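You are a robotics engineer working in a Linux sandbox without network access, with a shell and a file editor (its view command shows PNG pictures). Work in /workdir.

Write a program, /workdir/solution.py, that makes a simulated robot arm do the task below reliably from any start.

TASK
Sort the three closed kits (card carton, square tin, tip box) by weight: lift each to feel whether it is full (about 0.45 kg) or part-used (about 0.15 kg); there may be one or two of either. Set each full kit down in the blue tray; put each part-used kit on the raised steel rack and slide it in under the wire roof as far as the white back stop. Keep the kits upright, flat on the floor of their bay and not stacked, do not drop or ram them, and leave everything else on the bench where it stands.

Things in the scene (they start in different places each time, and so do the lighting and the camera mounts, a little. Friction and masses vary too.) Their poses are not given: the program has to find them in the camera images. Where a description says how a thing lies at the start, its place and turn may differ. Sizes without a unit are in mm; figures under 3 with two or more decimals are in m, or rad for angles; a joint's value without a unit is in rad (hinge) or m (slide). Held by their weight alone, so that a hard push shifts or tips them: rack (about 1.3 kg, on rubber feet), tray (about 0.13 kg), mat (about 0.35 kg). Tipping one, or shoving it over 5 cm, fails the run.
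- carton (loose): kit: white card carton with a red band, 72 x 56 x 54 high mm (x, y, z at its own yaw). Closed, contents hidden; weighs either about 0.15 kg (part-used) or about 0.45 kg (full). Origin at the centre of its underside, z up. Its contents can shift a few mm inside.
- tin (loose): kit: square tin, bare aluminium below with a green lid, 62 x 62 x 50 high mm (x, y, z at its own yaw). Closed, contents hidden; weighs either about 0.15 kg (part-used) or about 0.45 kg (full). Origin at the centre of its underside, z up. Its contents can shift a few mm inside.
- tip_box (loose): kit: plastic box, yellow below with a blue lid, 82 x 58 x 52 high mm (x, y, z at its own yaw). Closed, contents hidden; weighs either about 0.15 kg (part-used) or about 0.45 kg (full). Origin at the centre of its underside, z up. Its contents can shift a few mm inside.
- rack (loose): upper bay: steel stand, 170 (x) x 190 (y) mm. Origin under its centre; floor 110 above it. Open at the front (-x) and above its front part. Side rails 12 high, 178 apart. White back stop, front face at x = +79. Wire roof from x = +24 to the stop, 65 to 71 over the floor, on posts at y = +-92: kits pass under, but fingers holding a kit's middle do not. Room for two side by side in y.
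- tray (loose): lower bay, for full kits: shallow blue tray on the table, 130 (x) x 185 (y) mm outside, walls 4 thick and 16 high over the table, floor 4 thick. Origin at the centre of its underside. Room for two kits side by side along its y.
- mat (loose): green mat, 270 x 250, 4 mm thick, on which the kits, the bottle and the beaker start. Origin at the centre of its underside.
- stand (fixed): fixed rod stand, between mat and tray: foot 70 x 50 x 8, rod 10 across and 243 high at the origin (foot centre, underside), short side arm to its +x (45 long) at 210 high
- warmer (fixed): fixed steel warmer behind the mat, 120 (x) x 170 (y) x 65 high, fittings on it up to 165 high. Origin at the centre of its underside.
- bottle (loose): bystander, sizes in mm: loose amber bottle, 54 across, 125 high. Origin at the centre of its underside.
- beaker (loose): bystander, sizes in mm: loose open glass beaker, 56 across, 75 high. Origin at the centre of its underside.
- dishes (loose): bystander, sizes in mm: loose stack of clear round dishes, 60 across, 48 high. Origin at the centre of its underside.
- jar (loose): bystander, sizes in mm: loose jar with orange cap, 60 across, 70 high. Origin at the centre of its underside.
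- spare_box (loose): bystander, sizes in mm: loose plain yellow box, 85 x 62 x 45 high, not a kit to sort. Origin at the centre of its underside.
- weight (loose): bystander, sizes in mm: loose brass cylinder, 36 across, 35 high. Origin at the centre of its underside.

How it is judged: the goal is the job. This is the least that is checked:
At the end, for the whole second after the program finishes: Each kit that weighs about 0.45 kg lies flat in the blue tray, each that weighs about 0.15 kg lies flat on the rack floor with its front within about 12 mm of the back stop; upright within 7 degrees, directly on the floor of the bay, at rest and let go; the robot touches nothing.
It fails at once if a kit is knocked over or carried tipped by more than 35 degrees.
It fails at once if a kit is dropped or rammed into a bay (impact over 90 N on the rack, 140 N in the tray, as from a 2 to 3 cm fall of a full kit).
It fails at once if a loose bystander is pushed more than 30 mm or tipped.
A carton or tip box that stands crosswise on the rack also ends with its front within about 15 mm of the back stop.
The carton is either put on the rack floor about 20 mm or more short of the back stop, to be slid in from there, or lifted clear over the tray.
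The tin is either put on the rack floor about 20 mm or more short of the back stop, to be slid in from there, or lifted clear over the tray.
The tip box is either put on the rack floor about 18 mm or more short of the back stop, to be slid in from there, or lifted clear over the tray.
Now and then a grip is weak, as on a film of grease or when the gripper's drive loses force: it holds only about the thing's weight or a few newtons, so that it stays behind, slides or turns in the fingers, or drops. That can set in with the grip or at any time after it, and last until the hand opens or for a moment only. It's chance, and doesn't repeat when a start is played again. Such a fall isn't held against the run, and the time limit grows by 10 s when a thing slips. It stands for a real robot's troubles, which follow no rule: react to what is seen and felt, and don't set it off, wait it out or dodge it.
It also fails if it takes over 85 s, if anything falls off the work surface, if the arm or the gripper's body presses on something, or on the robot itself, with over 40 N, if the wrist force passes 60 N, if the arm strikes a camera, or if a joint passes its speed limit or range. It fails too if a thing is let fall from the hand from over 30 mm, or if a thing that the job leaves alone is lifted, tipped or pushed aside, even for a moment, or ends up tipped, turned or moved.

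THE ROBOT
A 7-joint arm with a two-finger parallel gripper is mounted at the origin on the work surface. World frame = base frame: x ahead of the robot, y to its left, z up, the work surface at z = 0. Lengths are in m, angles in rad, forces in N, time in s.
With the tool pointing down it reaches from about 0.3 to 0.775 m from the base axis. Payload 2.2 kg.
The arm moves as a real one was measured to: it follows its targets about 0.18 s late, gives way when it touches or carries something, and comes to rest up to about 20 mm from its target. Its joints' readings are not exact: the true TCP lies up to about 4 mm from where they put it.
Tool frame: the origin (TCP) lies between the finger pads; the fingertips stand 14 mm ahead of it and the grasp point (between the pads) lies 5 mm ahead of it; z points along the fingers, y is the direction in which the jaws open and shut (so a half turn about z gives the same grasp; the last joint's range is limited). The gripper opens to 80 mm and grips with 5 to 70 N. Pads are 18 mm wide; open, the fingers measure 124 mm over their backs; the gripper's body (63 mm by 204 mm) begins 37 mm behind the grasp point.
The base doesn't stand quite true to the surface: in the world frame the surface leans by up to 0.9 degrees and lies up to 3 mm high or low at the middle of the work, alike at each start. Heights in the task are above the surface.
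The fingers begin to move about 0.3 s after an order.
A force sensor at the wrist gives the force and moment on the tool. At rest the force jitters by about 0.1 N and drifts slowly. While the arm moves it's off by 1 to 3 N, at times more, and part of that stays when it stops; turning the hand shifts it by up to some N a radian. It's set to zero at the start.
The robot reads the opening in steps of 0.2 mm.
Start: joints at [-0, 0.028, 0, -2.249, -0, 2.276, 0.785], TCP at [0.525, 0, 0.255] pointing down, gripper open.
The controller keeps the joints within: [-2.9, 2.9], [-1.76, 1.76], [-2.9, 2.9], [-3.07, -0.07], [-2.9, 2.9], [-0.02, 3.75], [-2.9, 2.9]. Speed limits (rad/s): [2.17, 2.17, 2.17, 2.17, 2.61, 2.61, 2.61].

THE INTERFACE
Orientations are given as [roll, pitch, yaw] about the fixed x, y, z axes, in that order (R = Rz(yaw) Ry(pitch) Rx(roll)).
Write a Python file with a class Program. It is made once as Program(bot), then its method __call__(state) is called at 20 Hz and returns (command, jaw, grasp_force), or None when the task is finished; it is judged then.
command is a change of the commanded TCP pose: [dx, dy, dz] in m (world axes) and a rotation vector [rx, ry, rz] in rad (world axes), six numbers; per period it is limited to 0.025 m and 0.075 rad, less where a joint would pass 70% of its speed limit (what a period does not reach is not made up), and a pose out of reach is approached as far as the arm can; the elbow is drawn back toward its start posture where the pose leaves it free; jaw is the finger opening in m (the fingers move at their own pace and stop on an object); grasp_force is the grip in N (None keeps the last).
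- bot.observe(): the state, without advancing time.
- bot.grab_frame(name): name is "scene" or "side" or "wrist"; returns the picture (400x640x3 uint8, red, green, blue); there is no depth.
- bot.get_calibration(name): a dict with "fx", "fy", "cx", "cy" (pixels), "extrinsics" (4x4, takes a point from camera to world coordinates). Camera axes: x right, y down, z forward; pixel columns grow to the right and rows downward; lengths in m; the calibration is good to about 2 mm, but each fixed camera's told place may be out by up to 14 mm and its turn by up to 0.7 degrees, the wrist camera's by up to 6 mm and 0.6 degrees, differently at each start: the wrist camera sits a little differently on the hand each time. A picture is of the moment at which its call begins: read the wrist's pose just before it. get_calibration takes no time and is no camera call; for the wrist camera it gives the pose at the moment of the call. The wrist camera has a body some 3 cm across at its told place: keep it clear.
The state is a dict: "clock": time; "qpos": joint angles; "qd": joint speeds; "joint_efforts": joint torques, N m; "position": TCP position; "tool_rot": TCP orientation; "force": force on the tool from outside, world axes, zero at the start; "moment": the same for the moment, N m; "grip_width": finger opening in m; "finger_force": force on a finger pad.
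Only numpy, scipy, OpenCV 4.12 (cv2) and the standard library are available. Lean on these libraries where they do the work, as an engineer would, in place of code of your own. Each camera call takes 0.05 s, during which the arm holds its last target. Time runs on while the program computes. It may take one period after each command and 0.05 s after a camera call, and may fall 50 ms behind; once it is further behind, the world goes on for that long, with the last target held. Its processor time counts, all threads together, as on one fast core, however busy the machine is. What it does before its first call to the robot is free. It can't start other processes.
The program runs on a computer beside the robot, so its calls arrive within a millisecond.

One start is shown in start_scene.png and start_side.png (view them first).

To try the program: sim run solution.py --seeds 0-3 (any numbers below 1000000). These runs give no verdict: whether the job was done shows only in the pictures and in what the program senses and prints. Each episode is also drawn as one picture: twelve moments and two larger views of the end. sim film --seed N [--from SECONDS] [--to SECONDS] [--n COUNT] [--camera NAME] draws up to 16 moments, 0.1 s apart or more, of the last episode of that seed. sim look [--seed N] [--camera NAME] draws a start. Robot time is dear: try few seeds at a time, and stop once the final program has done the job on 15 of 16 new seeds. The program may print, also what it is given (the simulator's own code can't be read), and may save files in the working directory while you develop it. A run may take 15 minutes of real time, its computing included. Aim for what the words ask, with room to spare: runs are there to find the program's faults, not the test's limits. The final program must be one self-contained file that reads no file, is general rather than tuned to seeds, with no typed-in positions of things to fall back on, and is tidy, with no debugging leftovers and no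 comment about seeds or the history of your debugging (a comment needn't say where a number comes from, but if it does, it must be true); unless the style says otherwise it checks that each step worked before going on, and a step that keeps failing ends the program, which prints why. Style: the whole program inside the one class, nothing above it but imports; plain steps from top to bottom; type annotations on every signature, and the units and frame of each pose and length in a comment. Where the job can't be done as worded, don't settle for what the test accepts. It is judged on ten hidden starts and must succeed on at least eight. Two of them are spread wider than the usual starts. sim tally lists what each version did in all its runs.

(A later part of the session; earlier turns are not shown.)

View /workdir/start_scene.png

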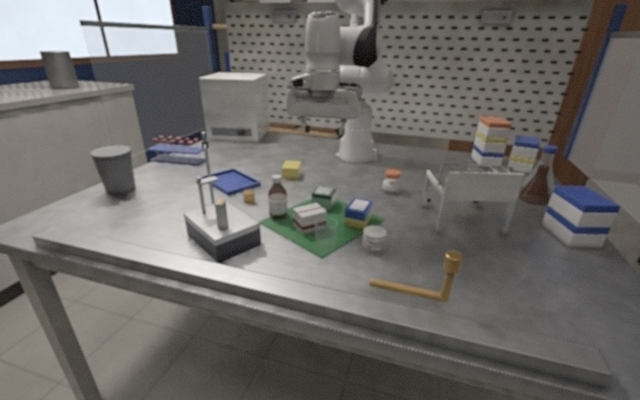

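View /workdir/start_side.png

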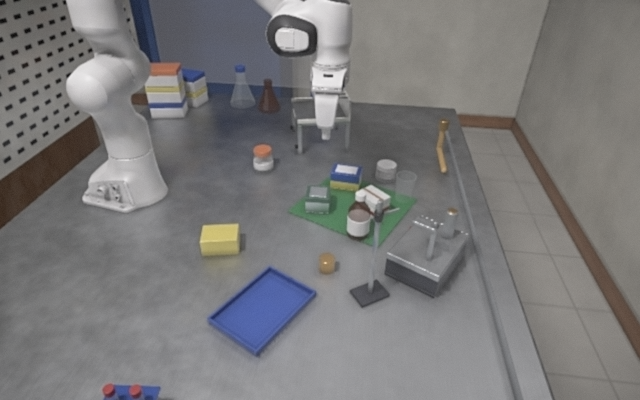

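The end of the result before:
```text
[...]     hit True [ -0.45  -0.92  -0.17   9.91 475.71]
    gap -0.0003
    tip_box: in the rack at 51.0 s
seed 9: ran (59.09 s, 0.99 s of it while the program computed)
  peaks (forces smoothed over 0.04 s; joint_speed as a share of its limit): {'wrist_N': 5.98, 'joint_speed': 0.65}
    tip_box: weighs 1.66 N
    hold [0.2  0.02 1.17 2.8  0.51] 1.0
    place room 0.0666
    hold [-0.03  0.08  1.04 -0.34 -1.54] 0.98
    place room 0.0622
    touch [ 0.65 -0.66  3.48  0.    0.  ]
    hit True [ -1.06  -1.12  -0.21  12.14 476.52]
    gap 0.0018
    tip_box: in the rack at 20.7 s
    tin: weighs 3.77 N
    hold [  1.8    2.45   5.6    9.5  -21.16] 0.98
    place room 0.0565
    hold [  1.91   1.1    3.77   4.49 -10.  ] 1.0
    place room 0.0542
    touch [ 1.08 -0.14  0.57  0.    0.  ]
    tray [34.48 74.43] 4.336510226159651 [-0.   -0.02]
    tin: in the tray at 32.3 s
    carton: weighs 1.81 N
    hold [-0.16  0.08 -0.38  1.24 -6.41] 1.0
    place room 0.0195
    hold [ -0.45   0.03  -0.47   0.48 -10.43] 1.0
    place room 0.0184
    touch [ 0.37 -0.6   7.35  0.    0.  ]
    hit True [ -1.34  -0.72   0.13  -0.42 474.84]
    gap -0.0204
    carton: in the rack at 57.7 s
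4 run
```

```bash
cd /workdir; python3 lg.py 6 im | tail -22; cp m.png m0.png; python3 lg.py 9 im | tail -8; cp m.png m1.png; python3 lg.py 6 ph | awk '$1>33' | cut -c1-90; python3 lg.py 6 46 50 
```

View /workdir/m0.png

View /workdir/m1.png

```text
4 7.1 carton [ 486.6   12.4    9.5] (array([ 487.8,   15.1,    8.0]), np.float64(-0.626)) 1.0
5 12.6 carton [ 488.4   15.8    4.0] (array([ 487.8,   11.1,    9.8]), np.float64(-0.63)) 1.0
6 13.4 carton [ 487.8   11.1    9.8] (array([ 487.5,   14.4,    8.0]), np.float64(-0.627)) 1.0
8 19.3 tray [ 356.5 -338.2    0.3] (array([ 363.1, -337.9,   -0.8]), np.float64(-0.209)) 1.0
9 23.0 tray [ 363.1 -337.9   -0.8] (array([ 361.8, -338.3,   -0.6]), np.float64(-0.21)) 1.0
9 23.0 carton [ 374.0 -289.5    5.5] (array([ 371.3, -292.0,    7.2]), np.float64(-0.208)) 1.0
10 24.2 tin [412.5 -92.6   4.9] (array([414.3, -94.9,   4.6]), np.float64(-0.258)) 0.99
12 29.4 tray [ 361.8 -338.3   -0.6] (array([ 364.2, -337.6,   -1.6]), np.float64(-0.21)) 0.81
13 33.2 tray [ 364.2 -337.6   -1.6] (array([ 363.3, -338.4,   -1.7]), np.float64(-0.213)) 0.86
13 33.2 tin [ 355.8 -381.8    2.6] (array([ 353.7, -384.4,    4.1]), np.float64(-0.204)) 1.0
14 41.0 tip_box [499.0 -56.8   6.8] (array([502.2, -58.4,   5.6]), np.float64(-0.825)) 1.0
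16 47.0 rack [ 605.6  385.5    6.8] (array([ 607.0,  377.3,    6.4]), np.float64(0.409)) 0.64
17 50.2 tip_box [ 596.5  320.1    4.0] None 0.48
17 50.2 tip_box [ 596.5  320.1  116.4] (array([ 592.2,  323.5,  114.7]), np.float64(0.41)) 0.75
18 54.7 rack [ 607.0  377.3    6.4] (array([ 597.3,  393.4,    6.4]), np.float64(0.434)) 0.82
18 54.7 tip_box [ 610.4  331.4  116.4] (array([ 607.7,  339.7,  114.1]), np.float64(0.391)) 1.0
19 56.0 tip_box [ 535.1  299.2    4.0] None 0
19 56.0 tip_box [ 535.1  299.2  116.4] (array([ 612.6,  328.5,  114.6]), np.float64(0.365)) 1.0
20 57.0 tip_box [ 612.6  328.5  114.6] (array([ 605.5,  333.7,  113.4]), np.float64(0.367)) 0.82
22 63.0 rack [ 597.3  393.4    6.4] (array([ 602.3,  388.0,    4.3]), np.float64(0.42)) 0.88
23 70.8 rack [ 602.3  388.0    4.3] (array([ 599.1,  394.1,    4.8]), np.float64(0.424)) 0.85
23 70.8 tip_box [ 658.6  360.1  114.3] (array([ 656.5,  360.2,  115.4]), np.float64(0.425)) 0.96
8 22.8 tin [482.1 -87.9   6.7] (array([486.4, -88.8,   5.5]), np.float64(0.243)) 1.0
10 28.3 tray [ 492.2 -318.4    2.7] (array([ 495.5, -313.6,   -0.4]), np.float64(-0.216)) 1.0
11 32.3 tray [ 495.5 -313.6   -0.4] (array([ 494.8, -314.5,    0.4]), np.float64(-0.217)) 1.0
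11 32.3 tin [ 506.4 -268.7    4.2] (array([ 507.3, -273.0,    4.7]), np.float64(-0.224)) 1.0
12 43.6 carton [510.3 -87.8   7.7] (array([504.7, -75.8,   6.9]), np.float64(0.478)) 1.0
14 49.9 rack [ 442.2  353.4    1.4] (array([ 438.0,  349.3,    0.3]), np.float64(0.11)) 0.82
15 57.7 rack [ 438.0  349.3    0.3] (array([ 440.7,  348.0,    2.4]), np.float64(0.141)) 0.75
15 57.7 carton [ 474.0  402.1  110.3] (array([ 497.1,  406.4,  119.6]), np.float64(0.119)) 0.9
33.02 sort/check_tray/wait [ 355.8 -381.8  182.6] [  2.2   0.2 -16.0]
33.22 sort/nudge_clear/travel/move [ 355.8 -381.8  184.9] [-0.1  0.6  2.7]
35.62 sort/nudge_clear/settle/wait [ 597.3 -160.6   92.8] [-2.2 -1.8 13.7]
35.77 sort/nudge_clear/settle [ 597.3 -160.6   92.8] [-3.1 -0.5 -1.4]
35.87 sort/nudge_clear/move [ 597.3 -160.6   92.1] [-2.5 -0.0 -0.8]
36.47 sort/nudge_clear/settle/wait [ 597.3 -160.6   52.8] [-0.9 -1.1  8.2]
36.62 sort/nudge_clear/move [ 597.1 -160.4   52.8] [ 0.4 -0.8  1.5]
38.02 sort/nudge_clear/wait [ 540.9 -101.1   52.8] [ 3.5 -3.5  0.5]
38.22 sort/nudge_clear/move [ 541.1 -101.3   55.0] [ 0.1 -1.0 -1.1]
38.62 sort/grip/travel/move [ 546.4 -106.9  104.7] [ -2.8   2.1 -18.9]
40.77 sort/grip/settle/wait [499.0 -56.8 133.8] [ 1.2 -2.2 -0.1]
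40.92 sort/grip/settle [499.0 -56.8 133.8] [-0.1 -1.5  0.2]
40.97 sort/grip/move [499.3 -56.9 132.3] [-0.7 -1.3  1.8]
42.17 sort/grip/settle/wait [502.2 -58.4  47.6] [-0.9  0.4  7.6]
42.32 sort/grip/mean_force [502.2 -58.4  47.6] [-0.2 -0.3  1.2]
42.57 sort/grip [502.2 -58.4  47.6] [ 0.5 -0.2 -0.4]
43.12 sort/grip/wait [502.2 -58.4  47.6] [ 0.5 -0.1 -0.4]
43.27 sort/lift_and_weigh/move [502.2 -58.4  48.4] [ 0.5 -0.1 -1.2]
43.87 sort/lift_and_weigh/wait [502.2 -58.4  87.6] [ 1.6  0.4 -9.0]
44.27 sort/lift_and_weigh/mean_force [502.2 -58.4  87.6] [-1.3  0.8  0.2]
44.52 sort/set_down/travel/move [502.2 -58.4  90.1] [-1.3  0.8 -2.2]
46.82 sort/set_down/settle/wait [ 594.9  328.5  253.5] [-1.3 -7.3 -2.3]
46.97 sort/set_down/move [ 594.9  328.3  251.7] [ 1.8 -1.6 -0.0]
47.52 sort/set_down/settle/wait [ 596.2  320.3  188.1] [ 3.2 -4.5 12.5]
47.67 sort/set_down/settle [ 596.2  320.3  188.1] [ 2.7 -3.4 -1.0]
47.77 sort/set_down/lower/move [ 596.2  320.3  187.7] [ 1.7 -0.6 -1.3]
48.47 sort/set_down/lower/move/halt [ 596.4  320.0  172.0] [ 0.0  0.0  0.0]
48.52 find_again/await_jaw [ 596.4  320.0  172.0] [ 0.1  0.1  0.0]
49.02 find_again/move [ 596.4  320.0  174.2] [-0.3  0.4 -2.0]
49.97 find_again/wait [ 596.5  320.1  322.0] [  0.2   0.1 -15.7]
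50.22 sort/slide_in/travel/move [ 595.4  319.7  320.0] [-0.6 -1.0  4.1]
51.17 sort/slide_in/move [ 530.3  296.7  191.8] [  8.2   3.5  34.1]
51.72 sort/slide_in/settle/wait [ 530.3  296.7  152.7] [-1.2 -1.3 25.8]
51.87 sort/slide_in/settle [ 530.3  296.7  152.7] [-1.0 -1.1 16.6]
52.72 sort/slide_in/move [ 530.5  296.8  152.7] [ 1.6  0.7  6.1]
53.52 sort/slide_in/move/halt [ 559.4  309.6  156.0] [ 0.0  0.0  0.0]
53.57 sort/slide_in/move [ 557.8  308.8  156.3] [ 2.9  2.3 -0.9]
54.47 sort/slide_in/wait [ 536.6  299.4  274.7] [  1.7  -0.4 -15.7]
54.72 find_again/move [ 536.6  299.4  276.9] [-1.5 -0.2  0.5]
55.77 find_again/wait [ 535.1  299.2  424.7] [ -4.9  -3.3 -20.5]
56.02 sort/grip/travel/move [ 536.1  299.6  422.5] [ 0.2  0.4 -7.8]
56.90 sort/grip/settle/wait [ 612.6  328.5  248.6] [-9.5 -5.3 16.3]
57.05 sort/grip/move [ 611.2  328.9  247.0] [ 1.9 -1.1 -0.9]
58.35 sort/grip/settle/wait [ 599.9  331.6  155.4] [ 0.1  0.2  6.2]
58.50 sort/grip/settle [ 599.9  331.6  155.4] [ 0.2  0.2  1.9]
58.70 sort/grip/mean_force [ 599.9  331.6  155.4] [ 0.4  0.1  1.4]
58.95 sort/grip [ 599.9  331.6  155.4] [-0.0  0.2  1.0]
60.45 sort/grip/wait [ 599.9  331.6  155.4] [-0.2  0.3  0.5]
60.60 sort/lift_and_weigh/move [ 599.9  331.6  156.1] [-0.2  0.3 -0.1]
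61.25 sort/lift_and_weigh/wait [ 599.9  331.6  195.4] [ -2.7  -1.6 -13.3]
61.65 sort/lift_and_weigh/mean_force [ 599.9  331.6  195.4] [-2.3 -1.4 -1.2]
61.90 sort/set_down/travel/move [ 599.9  331.6  197.5] [-2.3 -1.4 -3.2]
62.75 sort/set_down/settle/wait [ 582.0  333.4  253.9] [ 8.2  3.7  3.1]
62.90 sort/set_down/settle [ 582.0  333.4  253.9] [ 6.1  2.2  0.2]
62.95 sort/set_down/move [ 582.1  333.3  252.4] [ 4.3  1.6  0.2]
63.55 sort/set_down/settle/wait [ 586.3  328.2  186.9] [ 0.3 -1.0 13.4]
63.70 sort/set_down/lower/move [ 586.3  328.2  186.5] [ 1.5 -1.8  0.7]
64.40 sort/set_down/lower/creep [ 586.3  328.2  161.9] [ 0.1 -0.5  5.4]
64.95 sort/set_down/lower/creep/halt [ 586.5  327.8  157.5] [ 0.0  0.0  0.0]
65.00 sort/set_down/await_jaw [ 586.5  327.8  157.5] [ 0.0  0.0 -0.1]
65.50 sort/slide_in/move [ 584.6  327.0  157.7] [ 2.0  0.9 -0.4]
66.25 sort/slide_in/await_jaw [ 530.4  302.8  150.6] [ 13.7   4.6  14.0]
66.85 sort/slide_in/settle/wait [ 530.4  302.8  150.6] [-0.8  0.3 -2.9]
67.00 sort/slide_in/move [ 530.7  302.9  150.6] [-0.7  0.4 -2.5]
68.45 sort/slide_in/wait [ 598.9  333.4  150.6] [-3.0 -1.5 -0.1]
68.65 sort/slide_in/creep [ 599.5  333.6  150.6] [-0.5  0.0 -0.2]
69.55 sort/slide_in/creep/halt [ 607.9  337.5  150.4] [ 0.0  0.0  0.0]
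69.60 sort/slide_in/move [ 606.2  336.7  151.0] [ 1.8  0.8 -0.6]
70.50 sort/slide_in/wait [ 585.1  327.2  272.6] [  0.4   0.2 -17.6]
70.75  [ 585.1  327.2  272.6] [-1.6 -0.6  0.4]
46.02 [ 534.5   91.2  254.8] [-21.2 -73.8   0.3] [   1   -3 -250] F [ 0.7  0.2 -0.2] w57.7 ff50.0 set_down/travel/move
46.07 [ 538.5  110.3  255.4] [-21.9 -74.3   0.9] [  -3   -4 -251] F [ 0.2  0.5 -2.3] w57.7 ff50.0 set_down/travel/move
46.12 [ 542.7  129.6  255.9] [-22.3 -74.1   1.4] [  -6   -5 -250] F [-0.8  0.6 -1.6] w57.7 ff50.0 set_down/travel/move
46.17 [ 547.2  149.0  256.1] [-22.2 -73.2   1.6] [  -7   -7 -247] F [ 0.8 -0.0 -0.8] w57.7 ff50.0 set_down/travel/move
46.22 [ 551.7  168.3  256.1] [-21.9 -71.5   1.6] [  -7   -8 -241] F [ 1.3 -0.3 -2.1] w57.7 ff50.0 set_down/travel/move
46.27 [ 556.3  187.2  255.8] [-21.3 -69.2   1.3] [  -6   -9 -234] F [ 0.7 -1.2 -1.5] w57.7 ff50.0 set_down/travel/move
46.32 [ 560.8  205.4  255.3] [-20.5 -66.3   0.8] [  -5   -9 -224] F [-0.0 -0.1 -1.6] w57.7 ff50.0 set_down/travel/move
46.37 [ 565.2  222.9  254.7] [-19.4 -62.8   0.2] [  -4   -8 -211] F [-1.0  0.4 -1.5] w57.7 ff50.0 set_down/travel/move
46.42 [ 569.5  239.4  254.0] [-18.0 -58.6  -0.4] [  -4   -7 -197] F [-0.6  0.7 -1.6] w57.7 ff50.0 set_down/travel/move
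46.47 [ 573.7  254.8  253.4] [-16.3 -53.6  -1.1] [  -5   -6 -180] F [-0.2  0.7 -0.7] w57.7 ff50.0 set_down/travel/move
46.52 [ 577.7  269.1  252.9] [-14.4 -47.8  -1.6] [  -5   -5 -161] F [-0.7 -0.0 -2.1] w57.7 ff50.0 set_down/travel/move
46.57 [ 581.4  282.1  252.5] [-12.2 -41.1  -2.0] [  -5   -5 -140] F [-1.5  0.6 -1.4] w57.7 ff50.0 set_down/travel/move
46.62 [ 584.7  293.7  252.1] [ -9.8 -33.5  -2.4] [  -5   -4 -116] F [-1.4  1.3 -1.6] w57.7 ff50.0 set_down/travel/move
46.67 [ 587.7  303.4  251.8] [ -7.2 -25.1  -2.7] [ -5  -4 -90] F [-0.6  1.5 -1.7] w57.7 ff50.0 set_down/travel/move
46.72 [ 590.2  311.4  251.6] [ -4.7 -17.1  -2.4] [ -4  -4 -66] F [-1.2  2.3 -1.9] w57.7 ff50.0 set_down/travel/move
46.77 [ 592.1  317.3  251.3] [ -2.8 -11.2  -2.1] [ -3  -3 -49] F [-1.2  1.2 -1.6] w57.7 ff50.0 set_down/travel/move
46.82 [ 593.6  321.2  251.1] [-1.3 -7.3 -2.3] [ -1  -3 -38] F [-1.3  1.2 -1.5] w57.7 ff50.0 set_down/settle/wait
46.87 [ 594.8  323.5  251.0] [-0.1 -5.0 -2.5] [  0  -2 -27] F [-0.6  0.4 -1.9] w57.7 ff50.0 set_down/settle/wait
46.92 [ 595.8  325.2  251.1] [ 1.0 -3.3 -2.4] [  1  -2 -15] F [-0.8  0.2 -2.5] w57.7 ff50.0 set_down/settle/wait
46.97 [ 596.8  326.7  251.6] [ 1.8 -1.6 -0.0] [ 1 -1 -4] F [-1.2  0.1 -1.9] w57.7 ff50.0 set_down/move
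47.07 [ 597.9  328.8  252.9] [ 2.9  1.2  6.2] [ 0 -2  6] F [-1.3  0.5 -1.4] w57.7 ff50.0 set_down/move
47.12 [ 598.0  329.4  253.2] [  2.9   2.6  13.8] [-1 -3  8] F [-0.8  0.7 -1.1] w57.7 ff50.0 set_down/move
47.17 [ 597.9  329.3  252.4] [  2.6   3.7  21.9] [-3 -3  8] F [-1.8  0.7 -0.6] w57.7 ff50.0 set_down/move
47.22 [ 598.1  328.6  249.4] [  2.6   4.2  28.6] [-4 -5  7] F [-1.8  0.7 -0.1] w57.7 ff50.0 set_down/move
47.27 [ 598.3  326.9  243.9] [  2.5   3.7  32.8] [-4 -7  6] F [-1.6  0.3 -0.9] w57.7 ff50.0 set_down/move
47.32 [ 598.5  324.6  236.4] [  2.5   2.5  34.2] [-5 -9  3] F [-2.1  0.5 -1.1] w57.7 ff50.0 set_down/move
47.37 [ 598.8  321.9  227.6] [  2.7   0.7  32.7] [-6 -8  0] F [-1.3  0.3 -1.2] w57.7 ff50.0 set_down/move
47.42 [ 599.1  319.3  218.2] [ 2.8 -1.2 28.3] [-7 -7 -3] F [-1.6 -0.1 -1.6] w57.7 ff50.0 set_down/move
47.47 [ 599.3  317.2  209.0] [ 3.0 -3.1 20.9] [-8 -5 -6] F [-1.3  0.6 -2.5] w57.7 ff50.0 set_down/move
47.52 [ 599.4  315.8  200.6] [ 3.2 -4.5 12.5] [-8 -3 -8] F [-2.1  0.4 -2.4] w57.7 ff50.0 set_down/settle/wait
47.57 [ 599.4  315.4  193.8] [ 3.2 -4.9  5.7] [-9 -2 -8] F [-1.6 -0.2 -2.8] w57.7 ff50.0 set_down/settle/wait
47.62 [ 599.3  315.8  189.3] [ 3.0 -4.5  1.3] [-9  0 -7] F [-1.2 -0.4 -2.7] w57.7 ff50.0 set_down/settle/wait
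47.67 [ 598.9  316.9  187.1] [ 2.7 -3.4 -1.0] [-9  0 -6] F [-1.3 -0.1 -2.5] w57.7 ff50.0 set_down/settle
47.72 [ 598.4  318.2  186.4] [ 2.2 -2.1 -1.7] [-9 -1 -4] F [-1.2  0.2 -2.0] w57.7 ff50.0 set_down/settle
47.77 [ 598.0  319.7  186.4] [ 1.7 -0.6 -1.3] [-7 -3 -2] F [-1.4  0.4 -1.5] w57.7 ff50.0 set_down/lower/move
47.82 [ 597.7  321.1  186.6] [ 1.4  0.8 -0.2] [-4 -3 -1] F [-1.2  0.8 -1.5] w57.7 ff50.0 set_down/lower/move
47.87 [ 597.4  322.0  186.6] [ 1.2  1.7  1.4] [-1 -2  1] F [-1.4  0.7 -1.2] w57.7 ff50.0 set_down/lower/move
47.92 [ 597.3  322.2  186.5] [ 1.1  1.9  3.2] [ 2 -1  1] F [-1.6  0.7 -0.8] w57.7 ff50.0 set_down/lower/move
47.97 [ 597.4  321.6  186.1] [ 1.2  1.3  5.1] [ 4  1  1] F [-1.3  0.8 -0.9] w57.7 ff50.0 set_down/lower/move
48.02 [ 597.7  320.4  185.4] [ 1.4  0.1  6.7] [ 4  1  0] F [-1.5  0.2 -1.1] w57.7 ff50.0 set_down/lower/move
48.07 [ 598.0  318.8  184.3] [ 1.7 -1.5  8.2] [ 2  1 -2] F [-1.1  0.5 -1.3] w57.7 ff50.0 set_down/lower/move
48.12 [ 598.1  317.4  183.0] [ 1.9 -2.9  9.5] [ 0 -1 -3] F [-1.7  0.8 -1.1] w57.7 ff50.0 set_down/lower/move
48.17 [ 598.1  316.6  181.4] [ 1.9 -3.7 10.3] [-2 -2 -3] F [-1.6  0.4 -1.2] w57.7 ff50.0 set_down/lower/move
48.22 [ 597.9  316.4  179.6] [ 1.6 -3.9 10.8] [-5 -3 -3] F [-1.7  0.2 -0.8] w57.7 ff50.0 set_down/lower/move
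48.27 [ 597.4  316.9  177.5] [ 1.2 -3.4 10.6] [-7 -5 -1] F [-1.8  0.0 -1.0] w57.7 ff50.0 set_down/lower/move
48.32 [ 596.9  317.9  175.3] [ 0.6 -2.4  9.8] [-8 -6  1] F [-2.0  0.3 -1.7] w57.7 ff50.0 set_down/lower/move
48.37 [ 596.3  319.1  172.9] [ 0.1 -1.2  8.4] [-9 -6  3] F [-2.2  0.7 -1.8] w57.7 ff50.0 set_down/lower/move
48.42 [ 596.3  319.7  172.0] [ 0.0 -0.6  7.9] [-10  -8   4] F [-1.4  0.5  1.3] w57.7 ff50.0 set_down/lower/move
48.47 [ 596.4  320.0  172.0] [ 0.0  0.0  0.0] [-10  -9   4] F [-3.0 -0.2  3.6] w57.7 ff50.0 set_down/lower/move/halt
48.52 [ 596.5  320.1  172.0] [ 0.1  0.1  0.0] [-9 -9  2] F [-2.5  0.1  3.2] w57.7 ff50.0 await_jaw
48.57 [ 596.7  320.1  172.1] [ 0.2  0.1  0.1] [-5 -8 -1] F [-1.7  0.1  3.5] w57.7 ff50.0 await_jaw
48.62 [ 596.7  320.1  172.2] [ 0.3  0.1  0.2] [-2 -6 -6] F [-1.0  0.4  1.6] w57.7 ff50.0 await_jaw
48.67 [ 596.8  320.1  172.3] [ 0.3  0.1  0.3] [ 2 -4 -9] F [-1.4 -0.3  1.9] w57.7 ff50.0 await_jaw
48.72 [ 596.9  320.0  172.4] [ 0.4 -0.0  0.4] [ 5 -2 -9] F [-2.3 -0.4  2.4] w57.7 ff50.0 await_jaw
48.77 [ 596.9  319.9  172.5] [ 0.5 -0.1  0.5] [ 6 -2 -7] F [-2.5 -0.4  2.5] w57.7 ff50.0 await_jaw
48.82 [ 597.0  319.8  172.5] [ 0.5 -0.2  0.5] [ 7 -1 -3] F [-2.5 -0.3  2.2] w57.7 ff50.0 await_jaw
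48.87 [ 596.9  319.9  172.5] [ 0.5 -0.1  0.5] [ 7 -1  0] F [-2.0  0.6 -0.7] w59.9 ff0.3 await_jaw
48.92 [ 596.8  320.1  172.4] [ 0.3  0.1  0.4] [ 7 -1  1] F [-1.5  0.6 -0.3] w64.0 ff0.3 await_jaw
48.97 [ 596.5  320.3  172.4] [ 0.1  0.3  0.4] [ 6 -1  2] F [-1.5  0.9 -0.4] w67.6 ff0.3 await_jaw
49.02 [ 596.1  320.4  172.2] [-0.3  0.4 -2.0] [ 5  0  3] F [-1.3  1.2 -0.5] w69.0 ff0.3 move
49.07 [ 595.8  320.4  172.0] [-0.7  0.4 -7.8] [ 2  1  3] F [-1.6  1.3 -0.5] w69.5 ff0.3 move
49.12 [ 595.6  320.4  171.9] [ -0.8   0.4 -15.9] [ 0  1  4] F [-1.8  1.0 -1.3] w69.5 ff0.3 move
49.17 [ 595.8  320.4  173.1] [ -0.6   0.4 -23.9] [-2  1  4] F [-1.9  0.8 -1.7] w69.7 ff0.3 move
49.22 [ 596.3  320.6  176.7] [ -0.1   0.6 -29.5] [-3  2  3] F [-1.9  0.6 -1.8] w69.7 ff0.2 move
49.27 [ 596.9  321.1  182.8] [  0.5   1.1 -31.4] [-2  4  1] F [-1.6  1.8 -1.4] w69.7 ff0.3 move
49.32 [ 597.7  321.5  190.8] [  1.2   1.5 -29.0] [ 1  5 -2] F [-0.7  0.4 -0.7] w69.7 ff0.0 move
49.37 [ 598.3  321.5  199.7] [  1.9   1.5 -22.3] [ 3  4 -3] F [-1.0  0.6  0.1] w69.7 ff0.0 move
49.42 [ 598.7  321.2  208.4] [  2.2   1.2 -16.0] [ 5  2 -4] F [-1.3  0.5  0.5] w69.7 ff0.0 move
49.47 [ 598.6  320.7  215.7] [  2.2   0.7 -15.0] [ 6  0 -3] F [-1.6  0.8  1.1] w69.7 ff0.0 move
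49.52 [ 598.4  320.2  221.0] [  2.0   0.2 -19.2] [ 6 -3 -2] F [-1.4  0.7  1.1] w69.7 ff0.0 move
49.57 [ 597.9  319.8  225.1] [  1.4  -0.3 -26.9] [ 5 -3 -1] F [-1.4 -0.6 -0.7] w69.7 ff0.0 move
49.62 [ 597.1  319.3  230.2] [  0.6  -0.8 -35.0] [ 2  1 -1] F [-2.0 -0.0 -1.5] w69.7 ff0.0 move
49.67 [ 596.6  319.1  237.6] [  0.1  -1.0 -41.2] [ 0  4 -1] F [-1.8  0.3 -0.7] w69.7 ff0.0 move
49.72 [ 596.5  319.2  247.1] [ -0.0  -0.8 -44.9] [-2  6 -1] F [-2.9 -0.4 -0.9] w69.7 ff0.0 move
49.77 [ 596.6  319.6  258.2] [  0.1  -0.5 -45.5] [-2  6 -2] F [-2.7  0.2 -0.5] w71.7 ff0.0 move
49.82 [ 596.9  320.0  270.5] [  0.4  -0.1 -42.8] [-1  5 -2] F [-1.7  0.7  0.2] w75.8 ff0.0 move
49.87 [ 597.1  320.3  283.2] [  0.6   0.2 -36.5] [ 1  3 -2] F [-0.3  0.7  0.1] w78.5 ff0.0 move
49.92 [ 597.1  320.4  295.4] [  0.5   0.3 -26.6] [ 2  0 -2] F [-1.7  0.9 -0.2] w79.4 ff0.0 move
49.97 [ 596.7  320.2  306.3] [  0.2   0.1 -15.7] [ 3 -2 -1] F [-1.2  0.9  0.5] w79.9 ff0.0 wait
```

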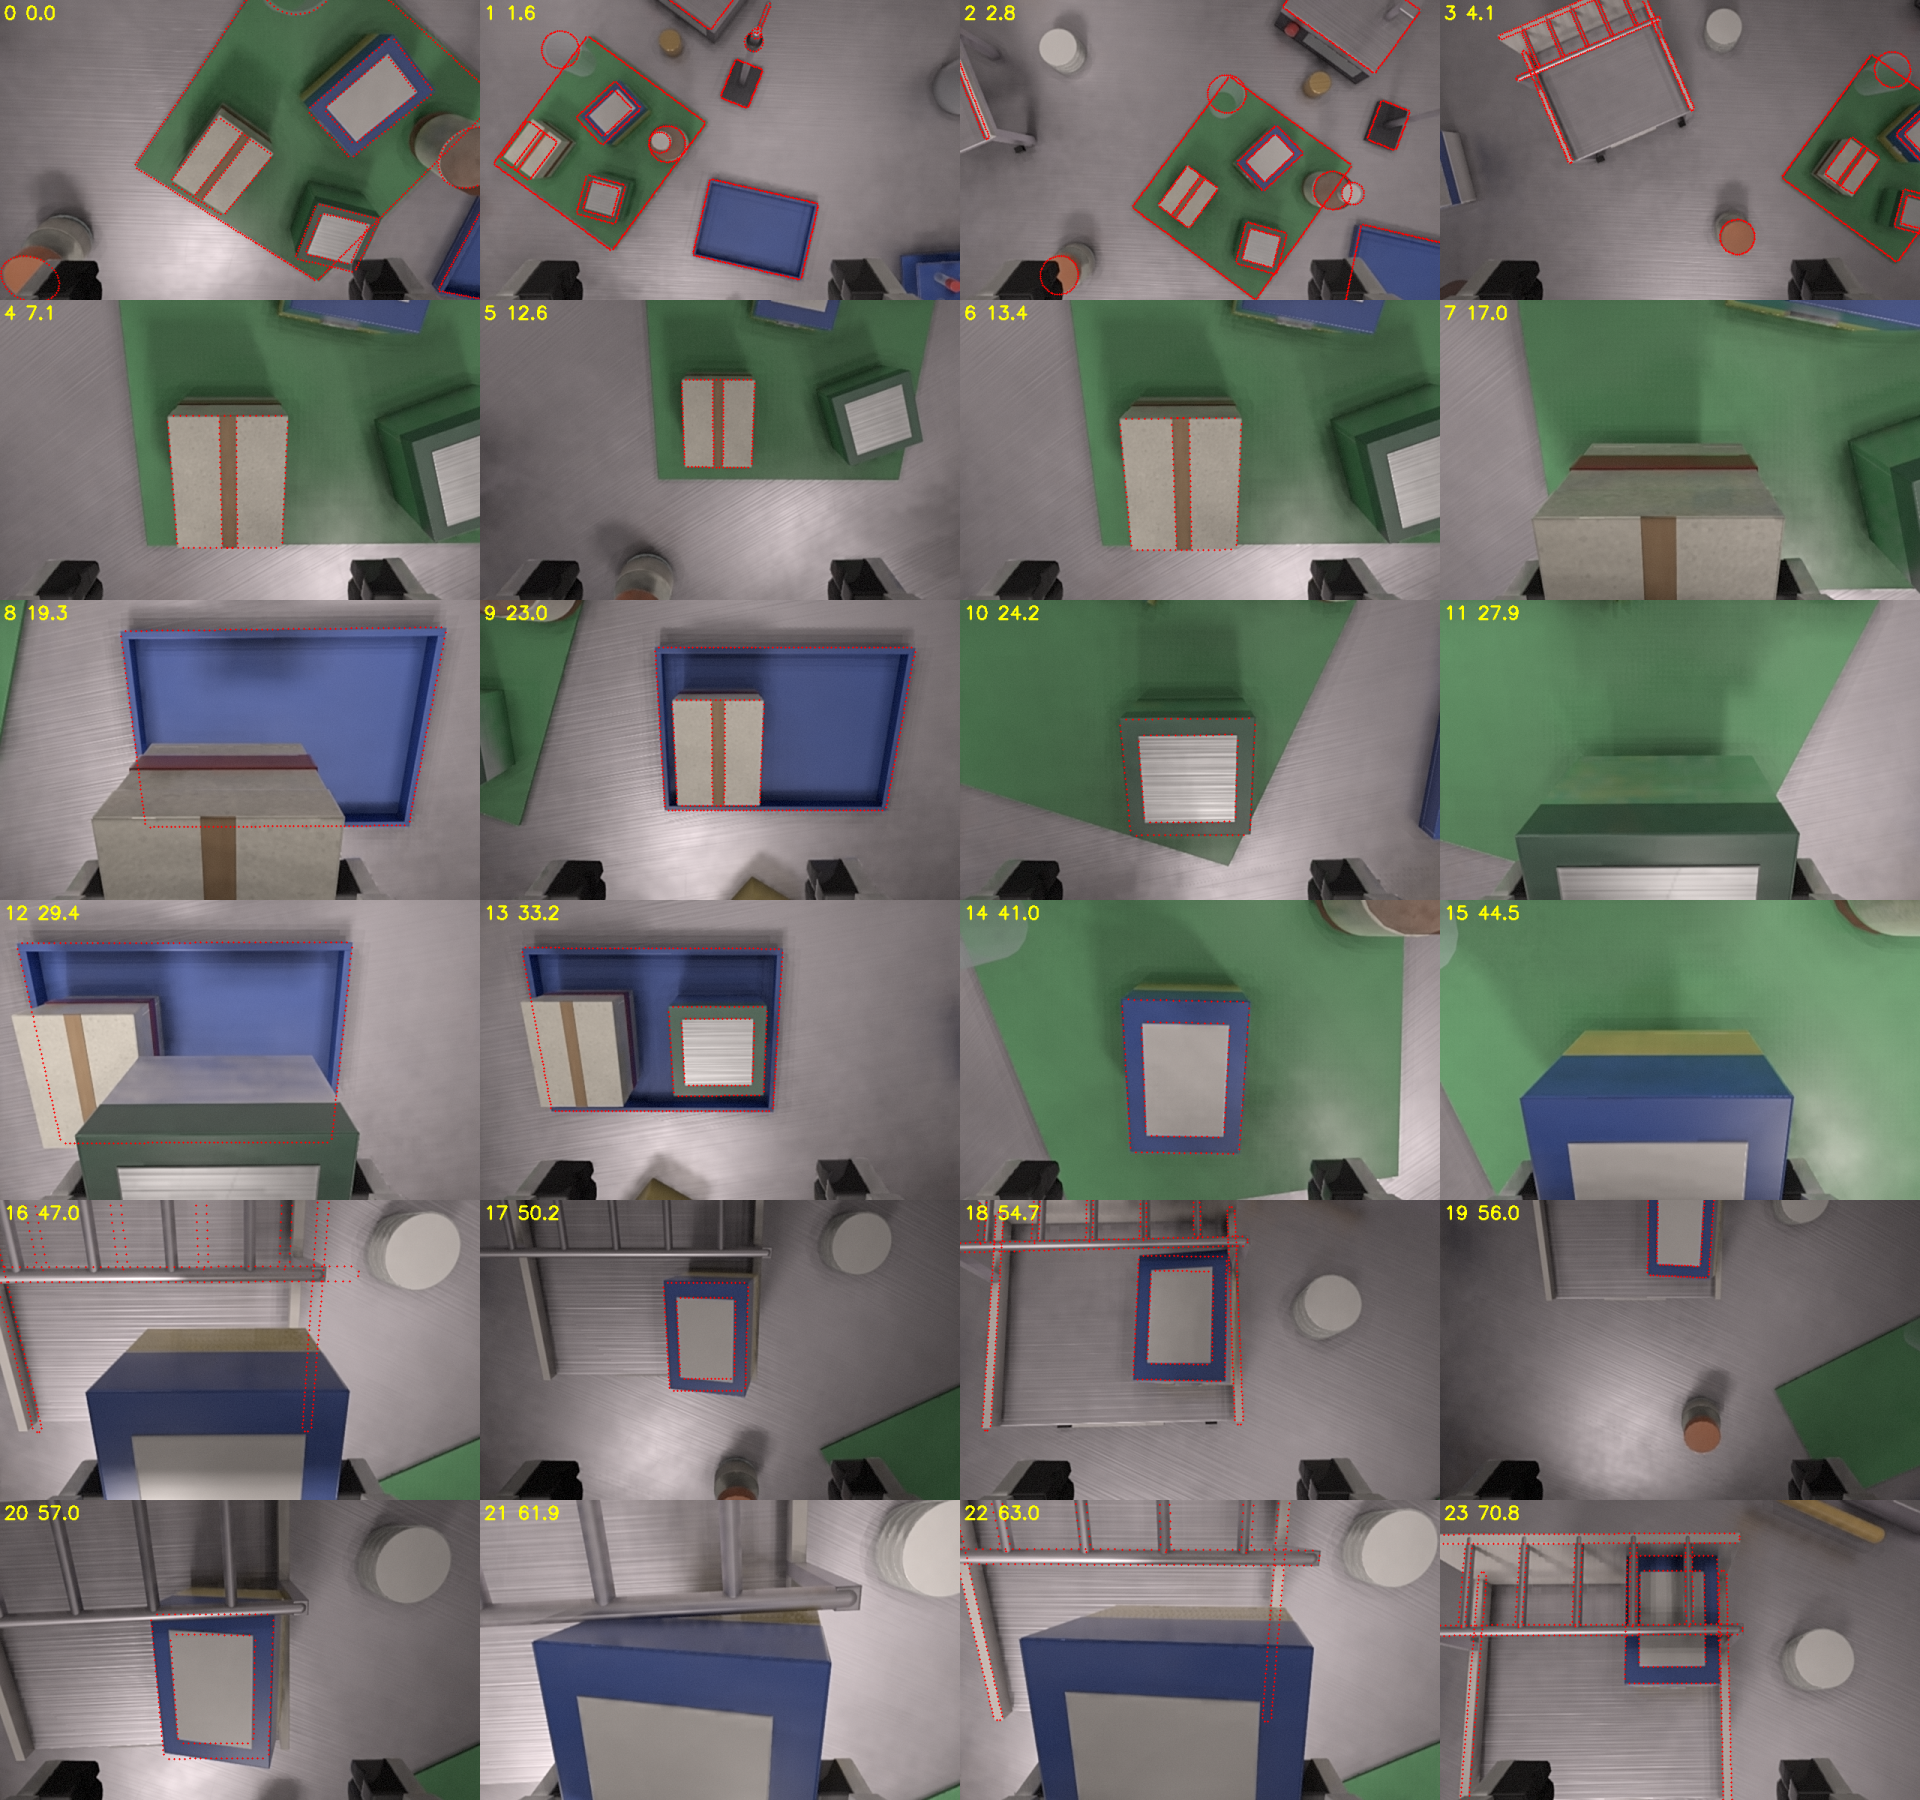

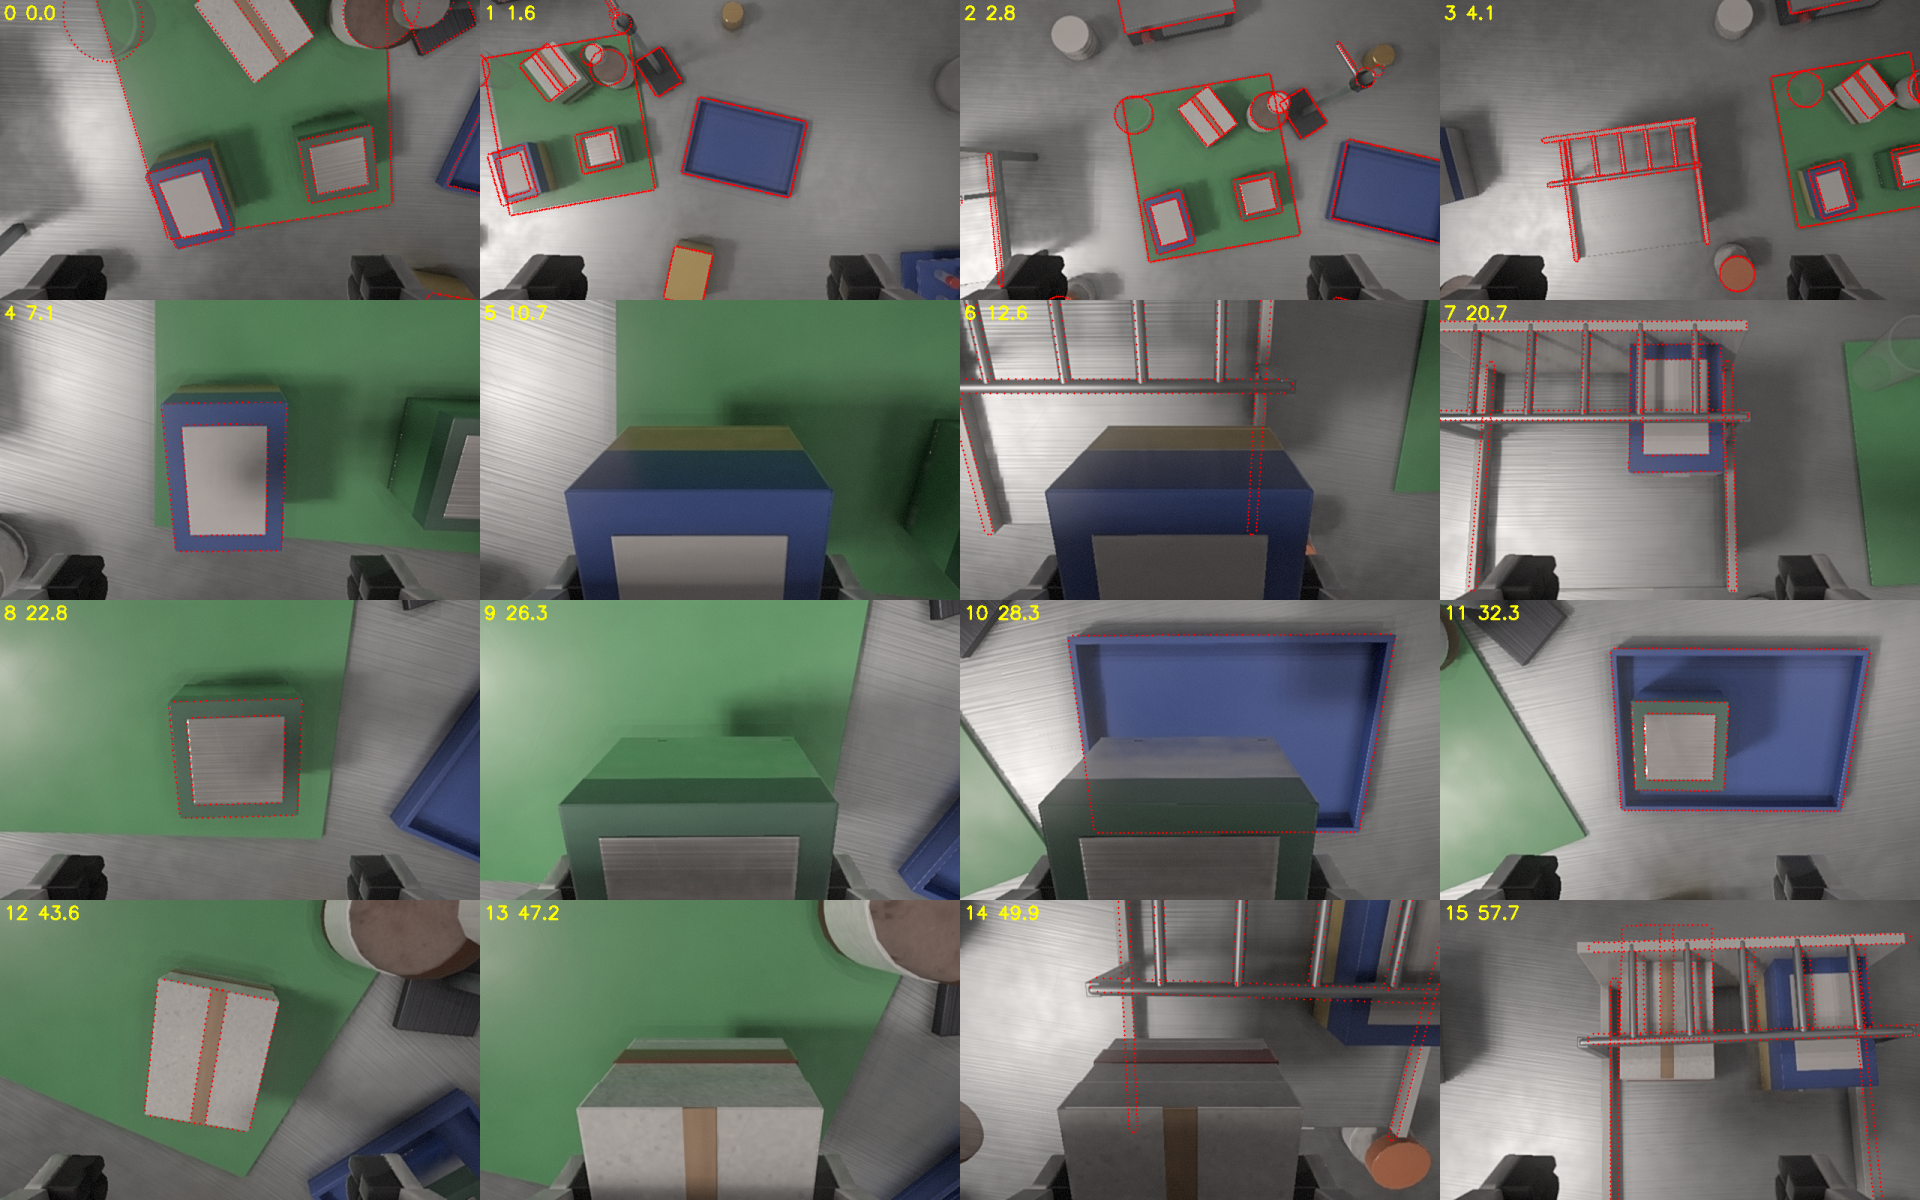

